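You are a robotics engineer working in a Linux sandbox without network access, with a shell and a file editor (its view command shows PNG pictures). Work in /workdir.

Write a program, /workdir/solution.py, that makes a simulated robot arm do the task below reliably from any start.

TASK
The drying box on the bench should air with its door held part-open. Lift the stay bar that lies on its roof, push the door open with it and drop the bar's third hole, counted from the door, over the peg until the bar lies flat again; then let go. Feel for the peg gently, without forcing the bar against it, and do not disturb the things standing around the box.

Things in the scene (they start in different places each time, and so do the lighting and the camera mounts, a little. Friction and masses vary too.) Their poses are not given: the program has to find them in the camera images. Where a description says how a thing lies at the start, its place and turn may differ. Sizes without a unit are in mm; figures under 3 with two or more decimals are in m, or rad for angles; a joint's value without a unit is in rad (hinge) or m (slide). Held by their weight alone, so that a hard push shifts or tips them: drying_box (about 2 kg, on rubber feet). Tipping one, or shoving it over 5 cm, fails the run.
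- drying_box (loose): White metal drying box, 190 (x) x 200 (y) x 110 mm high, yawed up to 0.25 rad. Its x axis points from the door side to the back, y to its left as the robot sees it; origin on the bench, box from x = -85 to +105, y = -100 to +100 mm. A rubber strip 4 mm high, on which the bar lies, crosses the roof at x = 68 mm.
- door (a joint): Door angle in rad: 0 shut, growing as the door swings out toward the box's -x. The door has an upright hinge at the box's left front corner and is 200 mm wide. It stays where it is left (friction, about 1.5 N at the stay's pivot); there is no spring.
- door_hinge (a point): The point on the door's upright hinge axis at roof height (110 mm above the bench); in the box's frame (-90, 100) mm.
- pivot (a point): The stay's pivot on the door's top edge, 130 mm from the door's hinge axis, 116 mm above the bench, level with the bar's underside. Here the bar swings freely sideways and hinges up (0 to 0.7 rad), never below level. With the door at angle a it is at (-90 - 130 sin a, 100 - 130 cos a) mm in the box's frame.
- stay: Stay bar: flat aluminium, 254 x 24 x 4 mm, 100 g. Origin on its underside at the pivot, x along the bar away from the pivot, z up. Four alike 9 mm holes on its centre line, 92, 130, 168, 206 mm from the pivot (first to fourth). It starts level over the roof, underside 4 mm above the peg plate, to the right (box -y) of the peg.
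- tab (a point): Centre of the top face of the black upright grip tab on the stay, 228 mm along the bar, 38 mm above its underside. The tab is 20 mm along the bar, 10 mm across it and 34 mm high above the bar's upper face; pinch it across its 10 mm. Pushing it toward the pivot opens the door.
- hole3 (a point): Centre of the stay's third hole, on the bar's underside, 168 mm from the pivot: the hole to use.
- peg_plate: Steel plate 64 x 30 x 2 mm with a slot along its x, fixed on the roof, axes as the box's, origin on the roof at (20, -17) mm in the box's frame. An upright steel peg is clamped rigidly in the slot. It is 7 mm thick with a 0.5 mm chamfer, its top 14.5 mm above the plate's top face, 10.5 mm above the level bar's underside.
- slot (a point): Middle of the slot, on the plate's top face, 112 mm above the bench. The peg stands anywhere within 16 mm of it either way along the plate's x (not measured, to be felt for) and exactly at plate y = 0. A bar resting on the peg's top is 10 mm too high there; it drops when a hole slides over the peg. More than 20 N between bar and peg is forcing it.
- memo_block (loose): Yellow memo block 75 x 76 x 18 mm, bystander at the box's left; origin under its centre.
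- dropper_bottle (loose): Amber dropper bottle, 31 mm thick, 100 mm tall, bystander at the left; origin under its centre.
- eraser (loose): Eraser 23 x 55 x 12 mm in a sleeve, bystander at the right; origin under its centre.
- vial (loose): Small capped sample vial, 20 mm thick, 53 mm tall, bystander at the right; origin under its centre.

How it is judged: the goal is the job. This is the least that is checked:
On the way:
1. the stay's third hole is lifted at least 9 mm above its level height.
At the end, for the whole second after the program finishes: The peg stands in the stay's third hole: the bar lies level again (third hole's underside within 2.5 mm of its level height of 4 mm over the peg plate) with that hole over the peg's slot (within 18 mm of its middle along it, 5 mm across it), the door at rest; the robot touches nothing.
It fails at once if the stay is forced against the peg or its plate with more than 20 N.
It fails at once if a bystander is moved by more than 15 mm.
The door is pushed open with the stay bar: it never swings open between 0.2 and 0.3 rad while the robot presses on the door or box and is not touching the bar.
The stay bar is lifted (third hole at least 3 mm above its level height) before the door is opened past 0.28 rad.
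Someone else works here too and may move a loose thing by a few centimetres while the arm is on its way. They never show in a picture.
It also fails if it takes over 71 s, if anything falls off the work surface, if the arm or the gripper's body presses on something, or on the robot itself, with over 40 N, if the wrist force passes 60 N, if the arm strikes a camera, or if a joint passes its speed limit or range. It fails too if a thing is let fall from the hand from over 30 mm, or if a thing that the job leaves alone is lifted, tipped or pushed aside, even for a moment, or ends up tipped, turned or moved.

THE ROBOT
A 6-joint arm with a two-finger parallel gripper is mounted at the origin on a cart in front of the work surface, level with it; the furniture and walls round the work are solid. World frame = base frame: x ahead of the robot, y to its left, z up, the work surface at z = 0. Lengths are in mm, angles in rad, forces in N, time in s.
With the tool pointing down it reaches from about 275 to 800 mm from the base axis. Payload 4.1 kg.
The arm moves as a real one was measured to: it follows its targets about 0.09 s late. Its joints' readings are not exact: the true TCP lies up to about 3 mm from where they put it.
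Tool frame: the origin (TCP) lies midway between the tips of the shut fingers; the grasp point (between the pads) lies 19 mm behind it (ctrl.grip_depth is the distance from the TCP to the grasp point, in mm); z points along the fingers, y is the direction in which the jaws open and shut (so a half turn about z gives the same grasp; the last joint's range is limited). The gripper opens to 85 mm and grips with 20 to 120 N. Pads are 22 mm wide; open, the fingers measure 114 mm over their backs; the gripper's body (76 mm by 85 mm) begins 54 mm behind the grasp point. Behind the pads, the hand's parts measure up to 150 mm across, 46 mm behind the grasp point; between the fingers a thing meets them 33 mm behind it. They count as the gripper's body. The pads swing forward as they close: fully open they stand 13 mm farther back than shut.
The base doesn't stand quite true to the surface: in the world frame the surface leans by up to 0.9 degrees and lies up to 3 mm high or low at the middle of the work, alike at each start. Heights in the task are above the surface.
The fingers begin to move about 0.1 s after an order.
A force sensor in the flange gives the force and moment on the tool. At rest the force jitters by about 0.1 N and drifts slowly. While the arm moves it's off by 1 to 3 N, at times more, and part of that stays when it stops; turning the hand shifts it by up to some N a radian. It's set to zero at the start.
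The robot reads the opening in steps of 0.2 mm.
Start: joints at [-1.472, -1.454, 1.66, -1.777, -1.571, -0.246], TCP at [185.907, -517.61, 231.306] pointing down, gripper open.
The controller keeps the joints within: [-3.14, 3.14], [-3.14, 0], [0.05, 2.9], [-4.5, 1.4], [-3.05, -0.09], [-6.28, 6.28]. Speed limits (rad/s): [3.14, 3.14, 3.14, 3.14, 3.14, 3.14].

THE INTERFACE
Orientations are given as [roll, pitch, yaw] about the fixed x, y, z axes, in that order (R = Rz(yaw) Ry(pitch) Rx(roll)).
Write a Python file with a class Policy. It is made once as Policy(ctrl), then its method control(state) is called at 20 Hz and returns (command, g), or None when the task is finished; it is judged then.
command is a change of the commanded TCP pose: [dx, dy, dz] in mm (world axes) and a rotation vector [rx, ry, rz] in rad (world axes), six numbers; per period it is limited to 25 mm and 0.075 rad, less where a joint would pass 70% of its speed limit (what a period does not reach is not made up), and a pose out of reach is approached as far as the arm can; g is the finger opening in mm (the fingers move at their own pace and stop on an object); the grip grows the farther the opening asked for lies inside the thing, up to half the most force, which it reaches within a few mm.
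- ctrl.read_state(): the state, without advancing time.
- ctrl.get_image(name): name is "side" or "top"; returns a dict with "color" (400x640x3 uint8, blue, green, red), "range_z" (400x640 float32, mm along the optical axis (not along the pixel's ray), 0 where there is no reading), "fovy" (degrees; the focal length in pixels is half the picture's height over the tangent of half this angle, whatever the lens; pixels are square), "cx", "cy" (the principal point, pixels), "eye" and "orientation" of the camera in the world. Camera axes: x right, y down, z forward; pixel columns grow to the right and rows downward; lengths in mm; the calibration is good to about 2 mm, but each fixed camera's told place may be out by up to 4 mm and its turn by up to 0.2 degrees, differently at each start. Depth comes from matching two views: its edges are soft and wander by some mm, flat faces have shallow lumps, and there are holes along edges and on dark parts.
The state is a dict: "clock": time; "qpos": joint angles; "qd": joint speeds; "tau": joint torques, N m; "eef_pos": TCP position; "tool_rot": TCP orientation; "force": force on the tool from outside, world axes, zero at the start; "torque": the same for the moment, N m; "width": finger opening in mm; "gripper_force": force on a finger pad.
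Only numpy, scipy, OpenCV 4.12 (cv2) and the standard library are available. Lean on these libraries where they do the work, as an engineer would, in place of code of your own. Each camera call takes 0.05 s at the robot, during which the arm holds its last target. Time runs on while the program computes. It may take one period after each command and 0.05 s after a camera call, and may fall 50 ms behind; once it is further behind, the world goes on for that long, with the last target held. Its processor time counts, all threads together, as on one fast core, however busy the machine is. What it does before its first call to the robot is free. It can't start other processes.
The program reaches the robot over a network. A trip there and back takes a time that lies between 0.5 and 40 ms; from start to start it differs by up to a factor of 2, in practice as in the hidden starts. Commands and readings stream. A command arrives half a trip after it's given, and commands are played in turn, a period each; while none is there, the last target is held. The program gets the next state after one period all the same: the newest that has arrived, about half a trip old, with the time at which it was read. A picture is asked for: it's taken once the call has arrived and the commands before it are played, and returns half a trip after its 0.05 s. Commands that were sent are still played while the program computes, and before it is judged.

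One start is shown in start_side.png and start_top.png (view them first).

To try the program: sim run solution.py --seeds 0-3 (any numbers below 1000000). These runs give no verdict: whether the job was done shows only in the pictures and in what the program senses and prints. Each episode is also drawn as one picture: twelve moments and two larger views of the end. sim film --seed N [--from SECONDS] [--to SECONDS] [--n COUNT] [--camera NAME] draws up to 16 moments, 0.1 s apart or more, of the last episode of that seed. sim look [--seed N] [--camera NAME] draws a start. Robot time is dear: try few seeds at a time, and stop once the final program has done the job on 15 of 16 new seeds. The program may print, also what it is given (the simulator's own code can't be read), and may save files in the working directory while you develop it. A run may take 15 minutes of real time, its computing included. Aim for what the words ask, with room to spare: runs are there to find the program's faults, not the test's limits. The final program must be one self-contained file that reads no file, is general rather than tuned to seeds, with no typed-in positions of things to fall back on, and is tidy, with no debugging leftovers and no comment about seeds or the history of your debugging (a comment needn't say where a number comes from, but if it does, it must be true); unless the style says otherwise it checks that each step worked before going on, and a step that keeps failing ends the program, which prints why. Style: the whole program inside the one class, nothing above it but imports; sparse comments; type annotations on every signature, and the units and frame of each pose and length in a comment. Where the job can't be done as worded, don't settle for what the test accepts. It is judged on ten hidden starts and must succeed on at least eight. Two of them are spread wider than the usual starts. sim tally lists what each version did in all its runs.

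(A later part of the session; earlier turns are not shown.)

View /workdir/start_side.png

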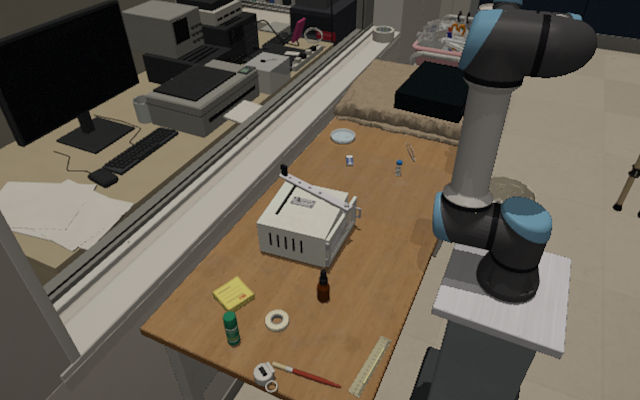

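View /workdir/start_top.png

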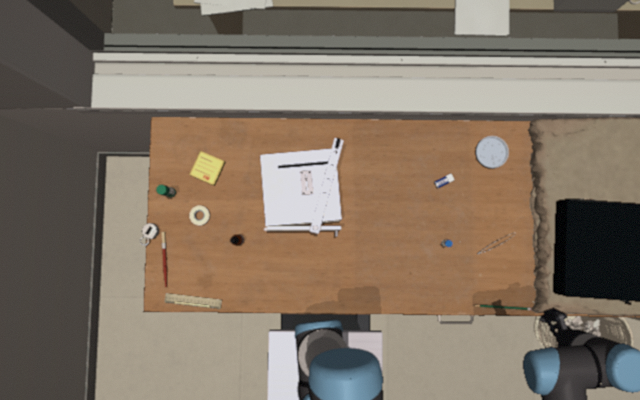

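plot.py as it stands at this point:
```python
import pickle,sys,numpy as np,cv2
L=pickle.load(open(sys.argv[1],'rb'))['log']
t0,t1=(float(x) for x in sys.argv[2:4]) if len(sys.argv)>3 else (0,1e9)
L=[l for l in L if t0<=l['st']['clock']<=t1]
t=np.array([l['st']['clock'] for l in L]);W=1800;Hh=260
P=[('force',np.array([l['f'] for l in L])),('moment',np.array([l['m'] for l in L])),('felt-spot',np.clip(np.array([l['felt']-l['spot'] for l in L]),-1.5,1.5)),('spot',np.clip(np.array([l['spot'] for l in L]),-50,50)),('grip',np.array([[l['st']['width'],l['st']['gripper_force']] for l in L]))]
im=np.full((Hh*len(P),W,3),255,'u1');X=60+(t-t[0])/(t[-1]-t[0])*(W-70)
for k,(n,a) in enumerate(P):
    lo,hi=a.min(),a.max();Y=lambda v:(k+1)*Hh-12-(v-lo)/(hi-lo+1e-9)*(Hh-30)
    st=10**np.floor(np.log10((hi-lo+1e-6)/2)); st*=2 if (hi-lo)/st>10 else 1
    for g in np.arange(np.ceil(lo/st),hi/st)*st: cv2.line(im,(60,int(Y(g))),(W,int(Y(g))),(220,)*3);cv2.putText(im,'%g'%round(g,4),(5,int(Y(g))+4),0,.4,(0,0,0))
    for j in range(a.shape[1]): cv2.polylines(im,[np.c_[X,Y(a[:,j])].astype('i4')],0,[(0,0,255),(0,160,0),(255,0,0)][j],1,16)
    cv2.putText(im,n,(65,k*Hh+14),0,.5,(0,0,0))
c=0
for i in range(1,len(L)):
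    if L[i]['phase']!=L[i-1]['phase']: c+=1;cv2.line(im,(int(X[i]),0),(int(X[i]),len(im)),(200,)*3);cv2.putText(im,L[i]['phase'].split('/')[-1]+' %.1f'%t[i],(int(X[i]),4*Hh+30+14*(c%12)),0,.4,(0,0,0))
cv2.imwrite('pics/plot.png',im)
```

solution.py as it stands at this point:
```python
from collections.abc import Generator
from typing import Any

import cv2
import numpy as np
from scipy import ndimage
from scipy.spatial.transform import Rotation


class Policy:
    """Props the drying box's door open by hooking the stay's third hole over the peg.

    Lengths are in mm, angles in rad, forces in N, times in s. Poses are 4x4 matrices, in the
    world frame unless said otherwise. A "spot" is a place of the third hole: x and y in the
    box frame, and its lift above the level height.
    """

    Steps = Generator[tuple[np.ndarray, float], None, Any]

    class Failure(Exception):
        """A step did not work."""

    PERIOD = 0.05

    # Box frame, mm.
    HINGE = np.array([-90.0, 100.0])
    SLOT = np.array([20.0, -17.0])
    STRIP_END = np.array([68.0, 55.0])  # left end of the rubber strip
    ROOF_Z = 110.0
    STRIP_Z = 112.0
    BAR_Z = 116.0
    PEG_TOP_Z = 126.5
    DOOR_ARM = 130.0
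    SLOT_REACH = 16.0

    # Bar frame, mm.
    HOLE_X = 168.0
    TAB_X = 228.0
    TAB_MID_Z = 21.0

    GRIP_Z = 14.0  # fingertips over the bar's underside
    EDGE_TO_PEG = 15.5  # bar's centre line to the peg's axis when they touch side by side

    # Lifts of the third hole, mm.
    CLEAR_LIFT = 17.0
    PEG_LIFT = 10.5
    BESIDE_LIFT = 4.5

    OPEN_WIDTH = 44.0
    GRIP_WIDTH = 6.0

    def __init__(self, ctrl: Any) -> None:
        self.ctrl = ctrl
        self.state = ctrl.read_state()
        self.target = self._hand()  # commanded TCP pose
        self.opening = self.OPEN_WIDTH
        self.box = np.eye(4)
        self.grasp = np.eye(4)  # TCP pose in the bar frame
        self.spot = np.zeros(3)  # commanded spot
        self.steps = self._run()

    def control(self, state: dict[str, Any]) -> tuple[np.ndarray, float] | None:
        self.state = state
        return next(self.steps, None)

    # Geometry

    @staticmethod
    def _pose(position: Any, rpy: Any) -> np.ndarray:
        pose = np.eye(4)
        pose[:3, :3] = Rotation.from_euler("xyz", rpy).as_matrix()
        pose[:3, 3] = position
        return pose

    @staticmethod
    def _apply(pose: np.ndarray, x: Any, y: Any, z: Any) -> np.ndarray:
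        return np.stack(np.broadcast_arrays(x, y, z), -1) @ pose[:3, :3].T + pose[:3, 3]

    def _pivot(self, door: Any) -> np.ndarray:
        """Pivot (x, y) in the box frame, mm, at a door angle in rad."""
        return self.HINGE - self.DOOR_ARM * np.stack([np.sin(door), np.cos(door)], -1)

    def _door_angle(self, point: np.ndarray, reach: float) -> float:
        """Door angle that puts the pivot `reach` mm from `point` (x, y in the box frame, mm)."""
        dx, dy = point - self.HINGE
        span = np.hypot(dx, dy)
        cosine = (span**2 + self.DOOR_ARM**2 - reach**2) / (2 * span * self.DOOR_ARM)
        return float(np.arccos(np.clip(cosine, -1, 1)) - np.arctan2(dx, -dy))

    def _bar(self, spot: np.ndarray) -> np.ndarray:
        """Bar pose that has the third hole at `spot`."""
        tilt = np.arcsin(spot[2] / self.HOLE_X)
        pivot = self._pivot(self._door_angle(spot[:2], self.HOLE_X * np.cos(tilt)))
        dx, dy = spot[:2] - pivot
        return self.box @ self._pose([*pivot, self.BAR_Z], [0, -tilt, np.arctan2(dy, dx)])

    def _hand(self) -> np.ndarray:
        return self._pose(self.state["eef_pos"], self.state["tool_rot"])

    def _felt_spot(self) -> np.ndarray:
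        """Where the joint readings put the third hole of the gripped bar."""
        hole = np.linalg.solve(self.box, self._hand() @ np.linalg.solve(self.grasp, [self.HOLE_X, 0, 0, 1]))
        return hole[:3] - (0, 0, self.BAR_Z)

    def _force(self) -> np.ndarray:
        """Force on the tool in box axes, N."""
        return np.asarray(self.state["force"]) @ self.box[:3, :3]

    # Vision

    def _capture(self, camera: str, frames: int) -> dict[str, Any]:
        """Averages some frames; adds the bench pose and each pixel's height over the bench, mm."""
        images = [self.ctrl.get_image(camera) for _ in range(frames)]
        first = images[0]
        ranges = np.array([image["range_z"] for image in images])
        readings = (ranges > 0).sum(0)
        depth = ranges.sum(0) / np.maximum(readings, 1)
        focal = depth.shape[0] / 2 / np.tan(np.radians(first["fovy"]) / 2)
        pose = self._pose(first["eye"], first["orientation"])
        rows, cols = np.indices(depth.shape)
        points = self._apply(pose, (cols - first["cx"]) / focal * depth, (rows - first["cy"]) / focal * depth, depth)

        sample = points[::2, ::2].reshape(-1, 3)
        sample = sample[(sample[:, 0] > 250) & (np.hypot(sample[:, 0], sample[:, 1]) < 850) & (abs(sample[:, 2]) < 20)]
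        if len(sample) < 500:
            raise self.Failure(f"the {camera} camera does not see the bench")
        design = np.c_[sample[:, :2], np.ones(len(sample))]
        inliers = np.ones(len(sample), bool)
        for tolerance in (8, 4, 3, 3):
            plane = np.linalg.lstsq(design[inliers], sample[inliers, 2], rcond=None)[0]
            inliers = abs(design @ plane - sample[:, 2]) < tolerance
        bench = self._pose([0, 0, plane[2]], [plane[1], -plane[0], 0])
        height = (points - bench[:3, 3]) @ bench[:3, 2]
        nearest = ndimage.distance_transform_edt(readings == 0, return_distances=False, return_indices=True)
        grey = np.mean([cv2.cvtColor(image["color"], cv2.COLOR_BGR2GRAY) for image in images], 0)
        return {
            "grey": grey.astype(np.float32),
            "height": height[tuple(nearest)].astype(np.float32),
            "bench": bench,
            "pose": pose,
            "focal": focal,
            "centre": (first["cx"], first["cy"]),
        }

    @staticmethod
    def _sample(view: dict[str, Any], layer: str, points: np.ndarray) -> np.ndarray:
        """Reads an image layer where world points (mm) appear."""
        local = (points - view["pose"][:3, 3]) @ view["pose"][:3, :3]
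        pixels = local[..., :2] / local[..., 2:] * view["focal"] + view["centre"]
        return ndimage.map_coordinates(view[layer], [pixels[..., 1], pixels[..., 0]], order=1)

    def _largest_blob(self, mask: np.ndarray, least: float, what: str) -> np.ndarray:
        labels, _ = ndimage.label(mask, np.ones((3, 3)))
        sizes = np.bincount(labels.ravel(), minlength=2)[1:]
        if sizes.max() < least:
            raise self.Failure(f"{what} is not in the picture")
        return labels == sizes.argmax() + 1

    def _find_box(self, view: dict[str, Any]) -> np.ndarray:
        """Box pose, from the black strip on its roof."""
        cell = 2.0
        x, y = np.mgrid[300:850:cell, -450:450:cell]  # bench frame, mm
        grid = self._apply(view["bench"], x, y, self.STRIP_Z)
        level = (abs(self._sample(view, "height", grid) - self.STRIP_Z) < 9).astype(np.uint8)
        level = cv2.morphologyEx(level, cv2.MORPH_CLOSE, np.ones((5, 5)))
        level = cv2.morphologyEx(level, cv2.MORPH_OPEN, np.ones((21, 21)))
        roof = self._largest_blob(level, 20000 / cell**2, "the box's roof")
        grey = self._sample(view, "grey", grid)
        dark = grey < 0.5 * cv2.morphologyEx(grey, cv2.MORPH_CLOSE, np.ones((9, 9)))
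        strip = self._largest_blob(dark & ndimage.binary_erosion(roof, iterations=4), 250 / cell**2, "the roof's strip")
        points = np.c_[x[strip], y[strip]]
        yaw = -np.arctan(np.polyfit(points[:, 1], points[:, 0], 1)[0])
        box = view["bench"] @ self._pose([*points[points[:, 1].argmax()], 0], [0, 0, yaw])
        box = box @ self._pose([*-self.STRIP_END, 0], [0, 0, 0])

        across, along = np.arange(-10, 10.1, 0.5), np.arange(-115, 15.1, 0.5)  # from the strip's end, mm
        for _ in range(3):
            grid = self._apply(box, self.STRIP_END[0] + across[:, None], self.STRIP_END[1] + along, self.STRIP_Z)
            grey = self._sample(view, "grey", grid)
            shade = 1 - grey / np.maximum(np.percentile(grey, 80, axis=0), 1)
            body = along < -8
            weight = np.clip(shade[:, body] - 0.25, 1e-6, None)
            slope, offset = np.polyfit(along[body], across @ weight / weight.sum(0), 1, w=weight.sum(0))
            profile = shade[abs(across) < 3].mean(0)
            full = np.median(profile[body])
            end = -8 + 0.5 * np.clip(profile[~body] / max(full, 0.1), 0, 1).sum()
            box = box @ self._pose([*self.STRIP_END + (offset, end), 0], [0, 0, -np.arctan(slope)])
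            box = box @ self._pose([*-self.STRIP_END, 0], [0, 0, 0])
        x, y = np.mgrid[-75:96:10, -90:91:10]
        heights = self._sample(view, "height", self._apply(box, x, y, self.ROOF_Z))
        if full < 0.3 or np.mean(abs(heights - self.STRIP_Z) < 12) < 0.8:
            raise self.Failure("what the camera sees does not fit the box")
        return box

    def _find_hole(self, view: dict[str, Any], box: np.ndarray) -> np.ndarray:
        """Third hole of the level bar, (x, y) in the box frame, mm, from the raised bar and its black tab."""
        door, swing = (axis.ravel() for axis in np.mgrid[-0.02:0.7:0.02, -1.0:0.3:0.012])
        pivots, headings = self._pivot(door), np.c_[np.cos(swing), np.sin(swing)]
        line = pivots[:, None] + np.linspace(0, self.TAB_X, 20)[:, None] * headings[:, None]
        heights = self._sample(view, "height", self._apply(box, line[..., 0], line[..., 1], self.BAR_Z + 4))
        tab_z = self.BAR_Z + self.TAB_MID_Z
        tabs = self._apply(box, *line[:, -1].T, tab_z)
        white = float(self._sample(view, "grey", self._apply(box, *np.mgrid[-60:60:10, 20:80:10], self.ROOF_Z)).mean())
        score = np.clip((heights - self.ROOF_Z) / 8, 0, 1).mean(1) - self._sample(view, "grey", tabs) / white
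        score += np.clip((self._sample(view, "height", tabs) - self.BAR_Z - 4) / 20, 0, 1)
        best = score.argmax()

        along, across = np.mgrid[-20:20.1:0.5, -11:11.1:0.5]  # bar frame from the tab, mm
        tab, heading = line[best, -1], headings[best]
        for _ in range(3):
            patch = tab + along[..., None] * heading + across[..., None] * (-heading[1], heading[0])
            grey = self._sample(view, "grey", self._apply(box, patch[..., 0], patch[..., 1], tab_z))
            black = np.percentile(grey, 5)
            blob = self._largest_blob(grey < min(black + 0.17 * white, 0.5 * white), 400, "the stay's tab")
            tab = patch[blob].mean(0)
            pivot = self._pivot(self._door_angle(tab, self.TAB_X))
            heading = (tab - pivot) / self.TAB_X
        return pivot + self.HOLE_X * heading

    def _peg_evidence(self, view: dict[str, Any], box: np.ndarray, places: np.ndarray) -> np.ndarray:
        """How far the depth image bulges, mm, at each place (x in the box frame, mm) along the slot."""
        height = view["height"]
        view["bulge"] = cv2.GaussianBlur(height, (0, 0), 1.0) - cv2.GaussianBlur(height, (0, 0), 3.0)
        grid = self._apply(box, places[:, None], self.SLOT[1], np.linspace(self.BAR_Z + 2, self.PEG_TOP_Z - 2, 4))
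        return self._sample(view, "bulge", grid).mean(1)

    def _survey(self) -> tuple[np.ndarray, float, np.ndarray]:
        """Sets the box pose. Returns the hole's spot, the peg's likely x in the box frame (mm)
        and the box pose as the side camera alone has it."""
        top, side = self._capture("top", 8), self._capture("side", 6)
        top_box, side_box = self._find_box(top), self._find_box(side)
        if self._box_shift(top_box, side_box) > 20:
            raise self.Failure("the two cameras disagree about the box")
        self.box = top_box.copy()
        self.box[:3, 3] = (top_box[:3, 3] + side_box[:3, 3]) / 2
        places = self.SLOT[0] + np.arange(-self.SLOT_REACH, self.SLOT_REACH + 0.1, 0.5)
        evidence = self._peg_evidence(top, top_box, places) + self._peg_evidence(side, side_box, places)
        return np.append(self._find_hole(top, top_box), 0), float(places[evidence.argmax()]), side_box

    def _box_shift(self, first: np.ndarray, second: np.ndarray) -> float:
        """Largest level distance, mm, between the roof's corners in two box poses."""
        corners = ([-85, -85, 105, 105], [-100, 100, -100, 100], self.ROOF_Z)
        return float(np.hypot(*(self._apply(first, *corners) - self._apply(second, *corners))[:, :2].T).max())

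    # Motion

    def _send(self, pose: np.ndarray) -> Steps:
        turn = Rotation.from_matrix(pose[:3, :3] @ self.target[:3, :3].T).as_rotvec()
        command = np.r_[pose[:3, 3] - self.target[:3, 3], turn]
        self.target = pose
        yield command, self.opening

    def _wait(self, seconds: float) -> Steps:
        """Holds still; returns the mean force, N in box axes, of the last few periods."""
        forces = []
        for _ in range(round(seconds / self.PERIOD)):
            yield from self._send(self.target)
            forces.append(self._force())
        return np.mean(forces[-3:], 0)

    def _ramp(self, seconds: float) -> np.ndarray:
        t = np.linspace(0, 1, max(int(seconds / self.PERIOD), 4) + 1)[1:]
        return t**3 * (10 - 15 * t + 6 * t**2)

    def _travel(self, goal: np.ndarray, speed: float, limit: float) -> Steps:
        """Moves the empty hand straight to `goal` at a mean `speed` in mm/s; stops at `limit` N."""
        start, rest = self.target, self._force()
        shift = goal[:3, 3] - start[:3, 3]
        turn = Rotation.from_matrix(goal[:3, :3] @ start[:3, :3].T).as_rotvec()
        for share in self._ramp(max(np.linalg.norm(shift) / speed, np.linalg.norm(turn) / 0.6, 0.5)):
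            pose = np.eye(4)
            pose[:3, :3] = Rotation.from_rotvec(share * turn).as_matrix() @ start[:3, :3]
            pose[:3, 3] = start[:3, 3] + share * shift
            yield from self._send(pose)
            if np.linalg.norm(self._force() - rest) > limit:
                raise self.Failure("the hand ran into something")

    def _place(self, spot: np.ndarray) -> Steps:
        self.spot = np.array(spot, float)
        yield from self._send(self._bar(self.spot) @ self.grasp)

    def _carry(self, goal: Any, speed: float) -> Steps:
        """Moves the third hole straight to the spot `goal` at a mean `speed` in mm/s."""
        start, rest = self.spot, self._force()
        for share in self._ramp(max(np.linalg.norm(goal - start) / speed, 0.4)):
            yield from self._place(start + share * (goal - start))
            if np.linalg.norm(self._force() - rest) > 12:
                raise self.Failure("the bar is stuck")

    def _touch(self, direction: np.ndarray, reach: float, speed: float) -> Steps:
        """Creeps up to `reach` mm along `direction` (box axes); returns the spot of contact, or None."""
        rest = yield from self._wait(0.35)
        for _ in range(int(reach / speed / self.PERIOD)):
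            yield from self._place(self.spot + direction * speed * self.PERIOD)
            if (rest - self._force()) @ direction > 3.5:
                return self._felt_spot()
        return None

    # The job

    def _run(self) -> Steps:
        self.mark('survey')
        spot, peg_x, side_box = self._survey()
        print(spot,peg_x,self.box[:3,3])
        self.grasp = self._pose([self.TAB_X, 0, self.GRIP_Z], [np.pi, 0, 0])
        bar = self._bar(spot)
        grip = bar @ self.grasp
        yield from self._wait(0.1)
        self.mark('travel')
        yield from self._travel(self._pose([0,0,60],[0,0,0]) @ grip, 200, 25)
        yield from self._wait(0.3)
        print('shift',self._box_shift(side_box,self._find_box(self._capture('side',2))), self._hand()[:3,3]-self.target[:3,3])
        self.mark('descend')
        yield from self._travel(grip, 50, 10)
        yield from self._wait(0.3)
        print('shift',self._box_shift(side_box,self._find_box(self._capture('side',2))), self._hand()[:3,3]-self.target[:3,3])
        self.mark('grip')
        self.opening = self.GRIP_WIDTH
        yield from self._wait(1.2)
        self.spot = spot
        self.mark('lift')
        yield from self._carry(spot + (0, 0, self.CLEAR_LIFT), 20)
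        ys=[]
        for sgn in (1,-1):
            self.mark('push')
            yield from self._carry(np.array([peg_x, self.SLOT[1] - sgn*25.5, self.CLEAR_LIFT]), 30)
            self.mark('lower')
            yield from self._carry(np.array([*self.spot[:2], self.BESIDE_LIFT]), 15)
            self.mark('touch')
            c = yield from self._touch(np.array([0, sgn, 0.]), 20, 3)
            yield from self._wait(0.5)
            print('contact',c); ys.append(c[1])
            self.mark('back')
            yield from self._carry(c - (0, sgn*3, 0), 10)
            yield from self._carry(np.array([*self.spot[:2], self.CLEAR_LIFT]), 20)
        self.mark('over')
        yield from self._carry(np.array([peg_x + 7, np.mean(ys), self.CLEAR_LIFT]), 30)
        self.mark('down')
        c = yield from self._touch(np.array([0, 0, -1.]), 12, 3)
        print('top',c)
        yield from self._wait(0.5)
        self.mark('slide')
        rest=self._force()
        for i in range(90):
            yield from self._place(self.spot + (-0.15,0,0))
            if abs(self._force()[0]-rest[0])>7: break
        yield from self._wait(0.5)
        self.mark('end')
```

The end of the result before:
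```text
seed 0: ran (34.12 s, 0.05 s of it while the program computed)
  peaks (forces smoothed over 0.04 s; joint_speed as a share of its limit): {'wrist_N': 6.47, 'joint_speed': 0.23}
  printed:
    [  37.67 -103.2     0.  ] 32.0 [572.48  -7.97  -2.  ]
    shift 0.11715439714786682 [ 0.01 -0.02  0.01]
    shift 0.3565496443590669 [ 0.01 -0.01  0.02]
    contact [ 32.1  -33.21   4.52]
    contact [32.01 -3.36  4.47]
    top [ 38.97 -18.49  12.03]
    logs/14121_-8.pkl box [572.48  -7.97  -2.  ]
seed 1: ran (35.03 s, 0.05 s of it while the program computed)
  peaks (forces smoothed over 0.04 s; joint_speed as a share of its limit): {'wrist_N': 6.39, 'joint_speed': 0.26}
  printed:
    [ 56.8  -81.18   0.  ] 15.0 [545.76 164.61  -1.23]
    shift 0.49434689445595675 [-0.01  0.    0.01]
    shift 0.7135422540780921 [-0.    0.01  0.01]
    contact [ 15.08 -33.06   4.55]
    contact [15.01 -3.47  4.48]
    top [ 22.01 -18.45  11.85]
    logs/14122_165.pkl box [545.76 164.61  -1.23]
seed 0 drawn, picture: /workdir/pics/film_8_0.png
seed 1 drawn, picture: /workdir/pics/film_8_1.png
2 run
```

```bash
cd /workdir; python3 plot.py logs/14122_165.pkl; cp pics/plot.png pics/plot2.png;  python3 plot.py logs/14121_-8.pkl
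```

View /workdir/pics/plot.png

View /workdir/pics/plot2.png

View /workdir/pics/film_8_0.png

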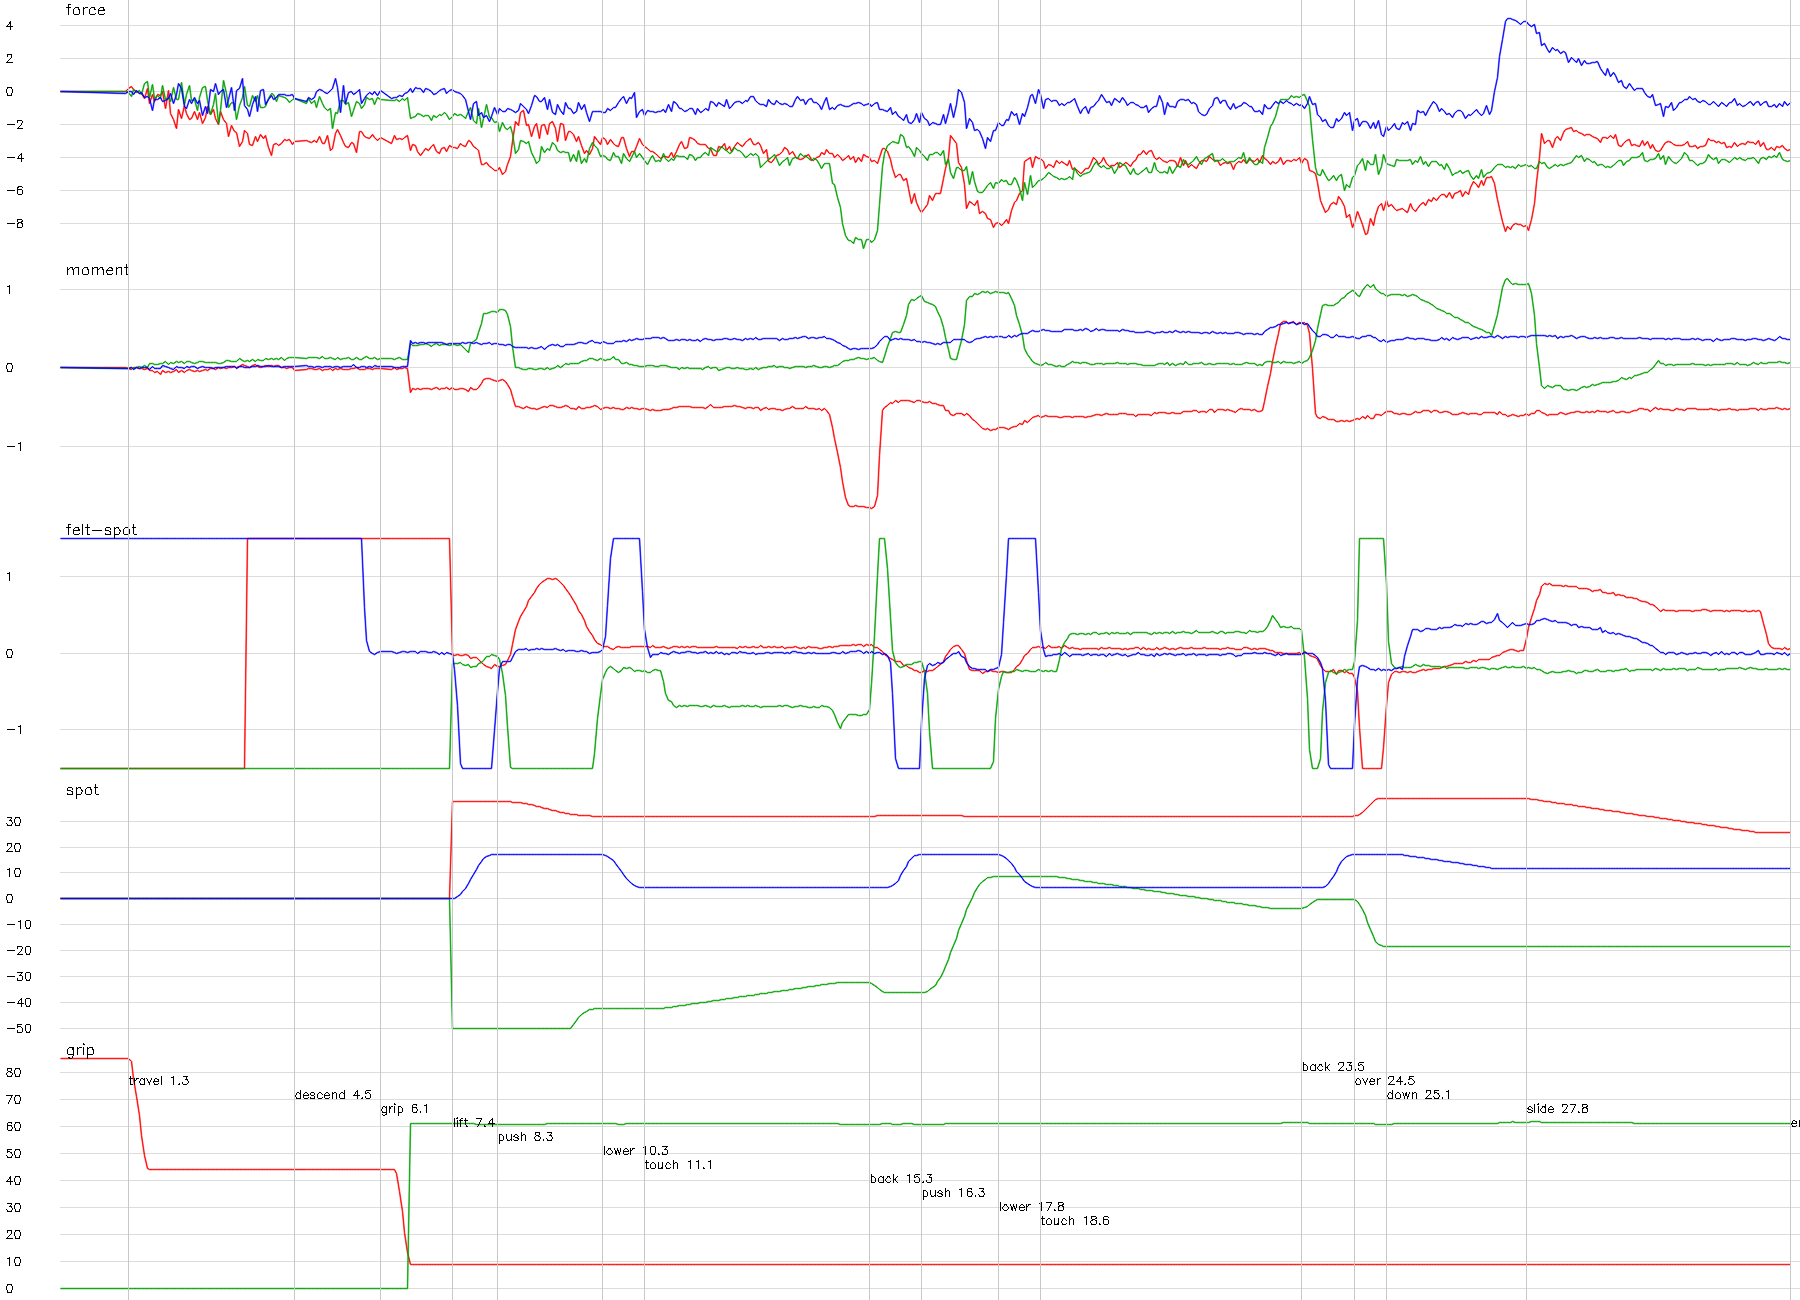

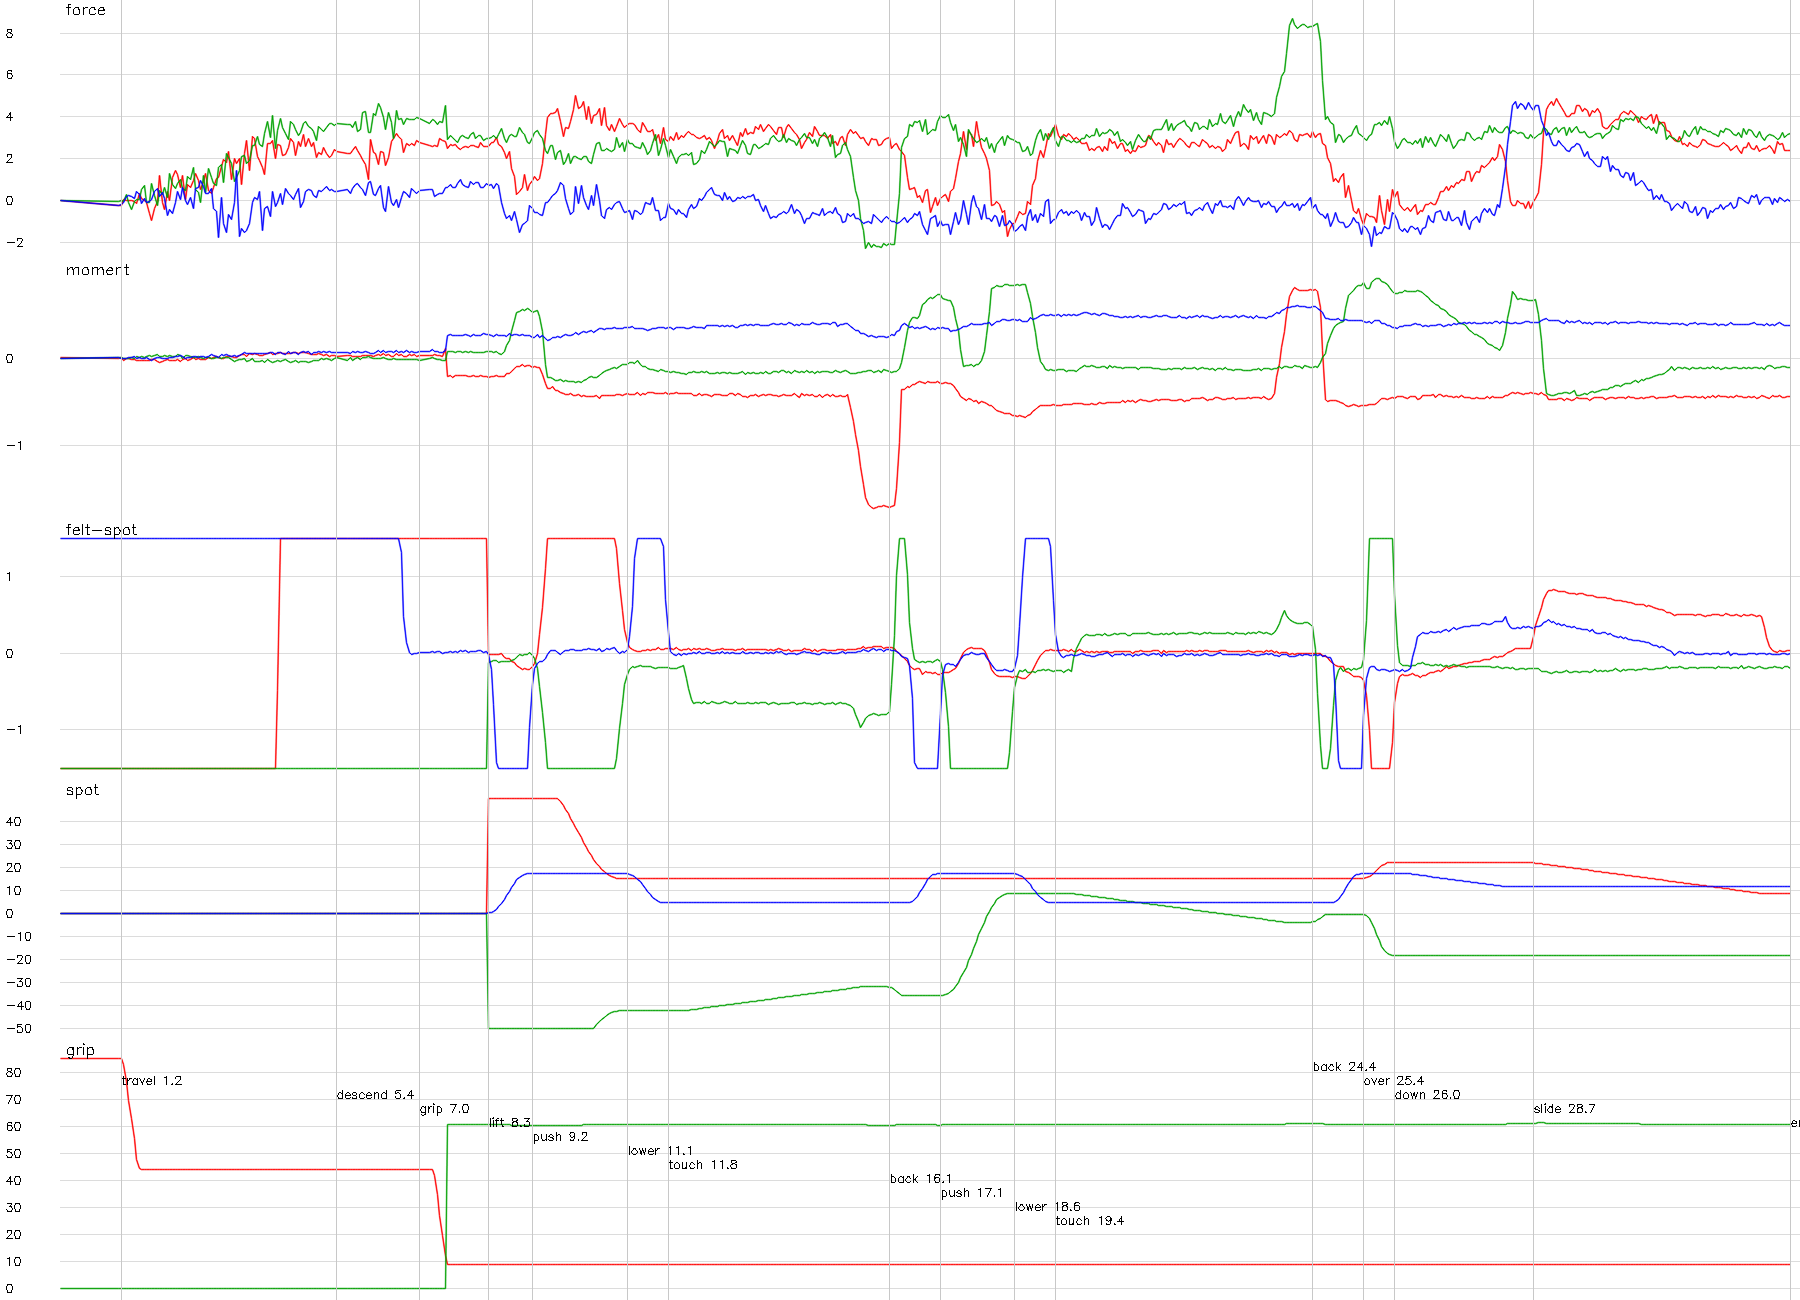

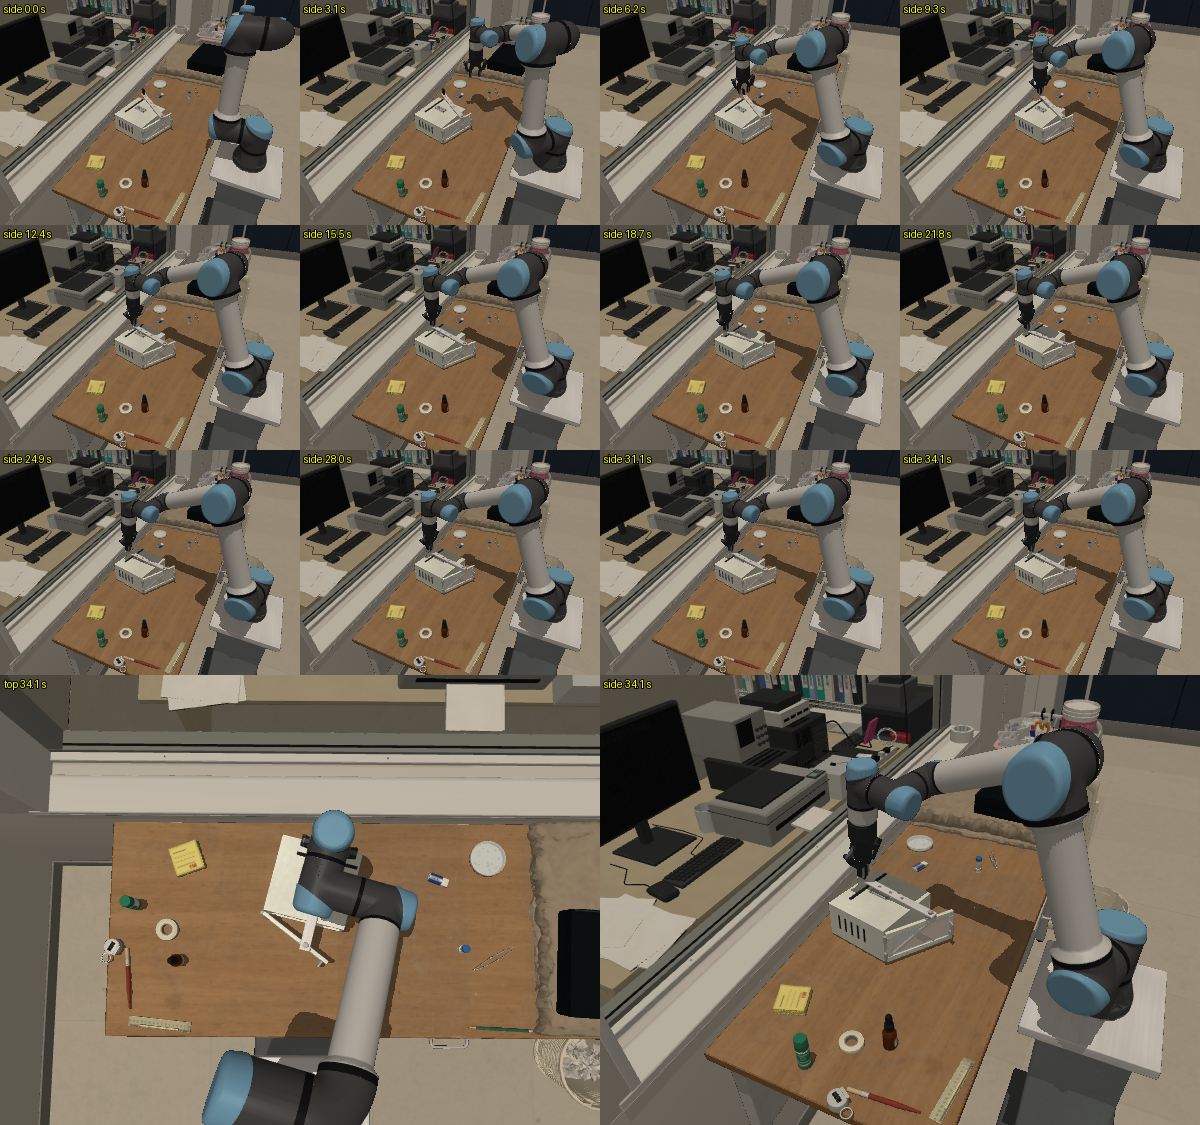

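```bash
cd /workdir; python3 - <<'E'
s=open('solution.py').read()
s=s[:s.index('    def _survey(')]
a=s.index('    GRIP_Z = 14.0'); b=s.index('    def control(')
s=s[:a].rstrip('\n')+'''
    GRIP_Z = 14.0  # fingertips over the bar's underside
    EDGE_TO_PEG = 15.5  # bar's centre line to the peg's axis when they touch side by side

    # Lifts of the third hole, mm.
    CLEAR_LIFT = 17.0  # the bar passes over the peg
    LOW_LIFT = 6.5  # the bar is well below the peg's top

    # Hand, mm.
    OPEN_WIDTH = 44.0
    GRIP_WIDTH = 6.0
    HOVER = 48.0  # over the grip pose
    SENSOR_LEVER = 250.0  # force sensor down to the gripped bar

    # Feeling: mm/s and N.
    CREEP_SPEED = 3.5
    TOUCH_FORCE = 3.0
    PRESS_FORCE = 4.5

    def __init__(self, ctrl: Any) -> None:
        self.ctrl = ctrl
        self.state = ctrl.read_state()
        self.home = self._hand()  # TCP pose that leaves both cameras a free view
        self.target = self.home  # commanded TCP pose
        self.opening = self.OPEN_WIDTH
        self.box = np.eye(4)
        self.grasp = self._pose([self.TAB_X, 0, self.GRIP_Z], [np.pi, 0, 0])  # TCP pose in the bar frame
        self.spot = np.zeros(3)  # commanded spot
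        self.steps = self._run()

'''+s[b:]
s=s.replace('''        """Force on the tool in box axes, N."""
        return np.asarray(self.state["force"]) @ self.box[:3, :3]
''','''        """Force on the tool in box axes, N; y is taken from the moment, which is less noisy."""
        force, moment = np.array([self.state["force"], self.state["torque"]]) @ self.box[:3, :3]
        force[1] = moment[0] * 1000 / self.SENSOR_LEVER
        return force
''')
s+='''    def _box_shift(self, first: np.ndarray, second: np.ndarray) -> float:
        """Largest level distance, mm, between the roof's corners in two box poses."""
        corners = ([-85, -85, 105, 105], [-100, 100, -100, 100], self.ROOF_Z)
        return float(np.hypot(*(self._apply(first, *corners) - self._apply(second, *corners))[:, :2].T).max())

    def _survey(self) -> tuple[float, np.ndarray]:
        """Sets the box pose and the spot; returns the peg's likely x (box frame, mm) and the side camera's box pose."""
        side, top = self._capture("side", 6), self._capture("top", 8)
        side_box, top_box = self._find_box(side), self._find_box(top)
        if self._box_shift(top_box, side_box) > 25:
            raise self.Failure("the two cameras disagree about the box")
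        self.box = top_box.copy()
        self.box[:3, 3] = (top_box[:3, 3] + side_box[:3, 3]) / 2
        self.spot = np.append(self._find_hole(top, top_box), 0)
        places = self.SLOT[0] + np.arange(-self.SLOT_REACH, self.SLOT_REACH + 0.1, 0.5)
        evidence = self._peg_evidence(top, top_box, places) + self._peg_evidence(side, side_box, places)
        return float(places[evidence.argmax()]), side_box

    # Motion

    def _send(self, pose: np.ndarray) -> Steps:
        turn = Rotation.from_matrix(pose[:3, :3] @ self.target[:3, :3].T).as_rotvec()
        command = np.r_[pose[:3, 3] - self.target[:3, 3], turn]
        self.target = pose
        yield command, self.opening

    def _wait(self, seconds: float) -> Steps:
        """Holds still; returns the mean force, N in box axes, of the last few periods."""
        forces = []
        for _ in range(round(seconds / self.PERIOD)):
            yield from self._send(self.target)
            forces.append(self._force())
        return np.mean(forces[-3:], 0)

    def _ramp(self, seconds: float) -> np.ndarray:
        t = np.linspace(0, 1, int(max(seconds, 0.3) / self.PERIOD) + 1)[1:]
        return t**3 * (10 - 15 * t + 6 * t**2)

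    def _raised(self, pose: np.ndarray) -> np.ndarray:
        return self._pose([0, 0, self.HOVER], [0, 0, 0]) @ pose

    def _travel(self, goal: np.ndarray, speed: float, limit: float) -> Steps:
        """Moves the empty hand straight to `goal` at a mean `speed` in mm/s; gives up at `limit` N."""
        start, rest = self.target, self._force()
        shift = goal[:3, 3] - start[:3, 3]
        turn = Rotation.from_matrix(goal[:3, :3] @ start[:3, :3].T).as_rotvec()
        for share in self._ramp(max(np.linalg.norm(shift) / speed, np.linalg.norm(turn) / 0.6)):
            pose = np.eye(4)
            pose[:3, :3] = Rotation.from_rotvec(share * turn).as_matrix() @ start[:3, :3]
            pose[:3, 3] = start[:3, 3] + share * shift
            yield from self._send(pose)
            if np.linalg.norm(self._force() - rest) > limit:
                raise self.Failure("the hand ran into something")
        yield from self._wait(0.3)
        if np.linalg.norm(self._hand()[:3, 3] - goal[:3, 3]) > 2:
            self.target = self._hand()  # the controller drops what it could not reach

    def _place(self, spot: np.ndarray) -> Steps:
        self.spot = spot
        yield from self._send(self._bar(spot) @ self.grasp)
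        self._check_grip()

    def _check_grip(self) -> None:
        if not (7.5 < self.state["width"] < 13 and self.state["gripper_force"] > 10):
            raise self.Failure("the tab is not between the fingers")

    def _carry(self, goal: Any, speed: float) -> Steps:
        """Moves the third hole straight to the spot `goal` at a mean `speed` in mm/s."""
        start, rest = self.spot, self._force()
        for share in self._ramp(np.linalg.norm(goal - start) / speed):
            yield from self._place(start + share * (goal - start))
            if np.linalg.norm(self._force() - rest) > 14:
                raise self.Failure("the bar is stuck")

    def _carry_over(self, x: float, y: float) -> Steps:
        """Lifts the bar clear of the peg, then takes the third hole to x, y (box frame, mm)."""
        yield from self._carry([*self.spot[:2], self.CLEAR_LIFT], 20)
        yield from self._carry([x, y, self.CLEAR_LIFT], 32)

    def _touch(self, direction: Any, reach: float, back: float) -> Steps:
        """Creeps up to `reach` mm along `direction` (box axes) and, on contact, `back` mm away again.

        Returns the spot of contact, or None.
        """
        direction = np.array(direction, float)
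        step = self.CREEP_SPEED * self.PERIOD
        rest = yield from self._wait(0.3)
        for _ in range(round(reach / step)):
            yield from self._place(self.spot + step * direction)
            if (rest - self._force()) @ direction > self.TOUCH_FORCE:
                contact = self._felt_spot()
                yield from self._carry(self.spot + ((contact - self.spot) @ direction - back) * direction, 10)
                return contact
        return None

    # The job

    def _take_tab(self) -> Steps:
        """Looks, reaches and pinches the tab; returns the peg's likely x in the box frame, mm."""
        peg_x, side_box = self._survey()
        grip = self._bar(self.spot) @ self.grasp
        yield from self._wait(0.1)
        for goal, speed, limit in ((self._raised(grip), 260, 25), (grip, 40, 10)):
            yield from self._travel(goal, speed, limit)
            if self._box_shift(side_box, self._find_box(self._capture("side", 2))) > 3:
                raise self.Failure("the box has been moved")
        if np.linalg.norm(self._hand()[:3, 3] - grip[:3, 3]) > 2:
            raise self.Failure("the tab is out of reach")
        self.opening = self.GRIP_WIDTH
        yield from self._wait(0.9)
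        self._check_grip()
        return peg_x

    def _touch_flank(self, x: float, y: float, side: int, margin: float) -> Steps:
        """Sets the bar `margin` mm off the left (side 1) or right (-1) of a peg expected at x, y
        (box frame, mm) and swings it in; returns the third hole's y at contact."""
        for gap in (margin, margin + 10):
            yield from self._carry_over(x, y + side * (self.EDGE_TO_PEG + gap))
            if (yield from self._touch([0, 0, -1], self.CLEAR_LIFT - self.LOW_LIFT, 1)) is not None:
                continue
            contact = yield from self._touch([0, -side, 0], gap + 14, 2)
            if contact is None:
                raise self.Failure("the bar's edge did not meet the peg")
            return contact[1]
        raise self.Failure("the bar cannot be lowered beside the peg")

    def _feel_peg(self, x: float) -> Steps:
        """Touches the peg from both sides; returns its y in the box frame, mm."""
        right = yield from self._touch_flank(x, self.SLOT[1], -1, 9)
        left = yield from self._touch_flank(x, right + self.EDGE_TO_PEG, 1, 3)
        if abs(left - right - 2 * self.EDGE_TO_PEG) > 4:
            raise self.Failure("the two touches do not fit the peg")
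        return (left + right) / 2

    def _slide(self, start: np.ndarray, end: np.ndarray) -> Steps:
        """Slides the bar lightly over the peg's top, the third hole going from `start` to `end`
        (x, y in the box frame, mm); returns whether the bar dropped."""
        yield from self._carry_over(*start)
        rest = yield from self._wait(0.4)
        length = np.linalg.norm(end - start)
        step = self.CREEP_SPEED * self.PERIOD
        for _ in range(int((2 * length + 25) / step)):
            drag, _, press = self._force() - rest
            slack = np.clip(1 - press / self.PRESS_FORCE, -1, 1)
            advance = min(np.clip((press - 2) / 1.5, 0, 1), np.clip((9 - drag) / 2, -1, 1))
            # The tilted bar must sink as it slides, or it would leave the peg.
            sink = slack * (0.3 + 0.7 * abs(slack)) + advance * self.spot[2] / self.HOLE_X
            yield from self._place(self.spot + step * np.append(advance * (end - start) / length, -sink))
            if self.spot[2] < self.LOW_LIFT:
                return True
            if self.spot[0] < end[0]:
                break
        return False

    def _centre_on_peg(self) -> Steps:
        """Checks that the peg stops the bar both ways, as only a hole does, and centres the hole."""
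        stops = []
        for side in (1, -1):
            contact = yield from self._touch([0, side, 0], 4, 1.3)
            if contact is None:
                raise self.Failure("the bar came down beside the peg")
            stops.append(contact[1])
        yield from self._carry([self.spot[0], np.mean(stops), self.spot[2]], 10)

    def _hook(self, likely_x: float) -> Steps:
        """Opens the door with the bar and brings the third hole down on the peg (x in the box frame, mm)."""
        peg = np.array([likely_x, (yield from self._feel_peg(likely_x))])
        heading = peg - self._pivot(self._door_angle(peg, self.HOLE_X))
        far, near = self.SLOT[0] + self.SLOT_REACH + 4, self.SLOT[0] - self.SLOT_REACH - 4
        for span in ((min(likely_x + 6, far + 2), likely_x - 7), (far, near)):
            start, end = (peg + (x - likely_x) * heading / heading[0] for x in span)
            if (yield from self._slide(start, end)):
                break
        else:
            raise self.Failure("the third hole did not drop over the peg")
        yield from self._centre_on_peg()
        seat = yield from self._touch([0, 0, -1], self.LOW_LIFT + 3, 0.5)
        if seat is None or seat[2] > 3.5:
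            raise self.Failure("the bar does not come to lie flat")

    def _withdraw(self) -> Steps:
        """Lets go, rises and returns to the home pose."""
        self.opening = self.OPEN_WIDTH
        yield from self._wait(0.6)
        yield from self._travel(self._raised(self.target), 70, 25)
        yield from self._travel(self.home, 260, 25)

    def _retry(self, step: Callable[[], Steps], recover: Callable[[], Steps], tries: int) -> Steps:
        for left in reversed(range(tries)):
            try:
                return (yield from step())
            except self.Failure as failure:
                if not left or self.state["clock"] > self.LAST_RETRY:
                    raise
                print(f"Trying again: {failure}.")
                yield from recover()

    def _run(self) -> Steps:
        try:
            likely_x = yield from self._retry(self._take_tab, self._withdraw, 4)
            yield from self._retry(lambda: self._hook(likely_x), lambda: self._wait(0.3), 2)
            yield from self._withdraw()
            top = self._capture("top", 3)
            offset = self._find_hole(top, self._find_box(top)) - self.SLOT
            if abs(offset[0]) > self.SLOT_REACH + 3 or abs(offset[1]) > 4:
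                raise self.Failure("the third hole is not over the slot")
            print(f"Done: the third hole is on the peg, {offset[0]:.1f} mm along and {offset[1]:.1f} mm across the slot.")
        except self.Failure as failure:
            print(f"Stopped: {failure}.")
'''
s=s.replace("import Generator","import Callable, Generator").replace("    PERIOD = 0.05\n","    PERIOD = 0.05\n    LAST_RETRY = 42.0  # a later new try would overrun the time allowed\n")
open('solution.py','w').write(s)
w=open('wrap.txt').read()
w=w.replace("    def mark(s,p): s.phase=p\n",'''    def _touch(s,*a):
        r=yield from super()._touch(*a); print('touch',a[0],r,'t=%.1f'%s.state['clock']); return r
    def _slide(s,*a):
        r=yield from super()._slide(*a); print('slide',a,r,s.spot,'t=%.1f'%s.state['clock']); return r
    def _survey(s):
        r=super()._survey(); print('survey',s.box[:3,3],'yaw %.2f'%np.arctan2(s.box[1,0],s.box[0,0]),s.spot,r[0]); return r
''').replace("f=s._force()","f=np.asarray(st['force'])@s.box[:3,:3]")
open('wrap.txt','w').write(w)
E
cat solution.py wrap.txt > dev.py; sim run dev.py --seeds 2-4
```

```text
seed 2: ran (10.26 s, 0.06 s of it while the program computed)
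  peaks (forces smoothed over 0.04 s; joint_speed as a share of its limit): {'wrist_N': 3.73, 'joint_speed': 0.3}; upsets: ['drying_box was moved 19 mm at 8.5 s']
  printed:
    survey [601.62   5.35   0.66] yaw -0.20 [  36.18 -113.41    0.  ] 27.0
    Trying again: the tab is not between the fingers.
    Stopped: the tab is not between the fingers.
    logs/14263_5.pkl box [601.62   5.35   0.66]
seed 3: ran (44.78 s, 0.05 s of it while the program computed)
  peaks (forces smoothed over 0.04 s; joint_speed as a share of its limit): {'wrist_N': 6.06, 'joint_speed': 0.31}; upsets: ['drying_box was moved 25 mm at 2.8 s']
  printed:
    survey [553.03  -0.98   1.58] yaw 0.04 [ 53.85 -95.72   0.  ] 9.5
    Trying again: the box has been moved.
    survey [540.49  19.95   1.2 ] yaw 0.04 [ 53.71 -95.54   0.  ] 9.0
    touch [0, 0, -1] None t=21.2
    touch [0, 1, 0] [  9.21 -30.36   6.61] t=25.1
    touch [0, 0, -1] None t=30.0
    touch [0, -1, 0] [ 9.2  -0.58  6.57] t=32.0
    slide (array([ 15.  , -15.66]), array([  2.  , -15.25])) True [ 11.19 -15.54   6.49] t=38.0
    touch [0, 1, 0] [ 11.21 -14.31   6.51] t=39.0
    touch [0, -1, 0] [ 11.05 -16.8    6.38] t=40.2
    touch [0, 0, -1] None t=43.5
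    Stopped: the bar does not come to lie flat.
    logs/14295_20.pkl box [540.49  19.95   1.2 ]
seed 4: ran (69.43 s, 0.07 s of it while the program computed)
  peaks (forces smoothed over 0.04 s; joint_speed as a share of its limit): {'wrist_N': 5.93, 'joint_speed': 0.34}
  printed:
    survey [577.1   99.61  -1.57] yaw -0.21 [ 58.63 -81.61   0.  ] 25.0
    touch [0, 0, -1] None t=12.7
    touch [0, 1, 0] [ 25.12 -32.19   6.51] t=16.1
    touch [0, 0, -1] None t=21.0
    touch [0, -1, 0] [25.01 -2.73  6.5 ] t=23.0
    slide (array([ 31.  , -17.42]), array([ 18.  , -17.51])) True [ 24.87 -17.46   6.36] t=29.7
    touch [0, 1, 0] [ 24.72 -16.4    6.23] t=30.8
    touch [0, -1, 0] [ 24.59 -18.84   6.22] t=31.8
    touch [0, 0, -1] None t=35.1
    Trying again: the bar does not come to lie flat.
    touch [0, 0, -1] None t=40.4
    touch [0, 1, 0] [ 25.09 -32.19   6.5 ] t=43.8
    touch [0, 0, -1] None t=48.7
    touch [0, -1, 0] [25.01 -2.74  6.5 ] t=50.7
    slide (array([ 31.  , -17.42]), array([ 18.  , -17.52])) True [ 24.7  -17.47   6.43] t=57.5
    touch [0, 1, 0] [ 24.58 -16.36   6.3 ] t=58.6
    touch [0, -1, 0] [ 24.43 -18.94   6.31] t=59.7
    touch [0, 0, -1] [ 24.56 -17.75  -2.25] t=63.1
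    Stopped: what the camera sees does not fit the box.
    logs/14308_100.pkl box [577.1   99.61  -1.57]
seed 2 drawn, picture: /workdir/pics/film_11_2.png
seed 3 drawn, picture: /workdir/pics/film_11_3.png
seed 4 drawn, picture: /workdir/pics/film_11_4.png
3 run
```

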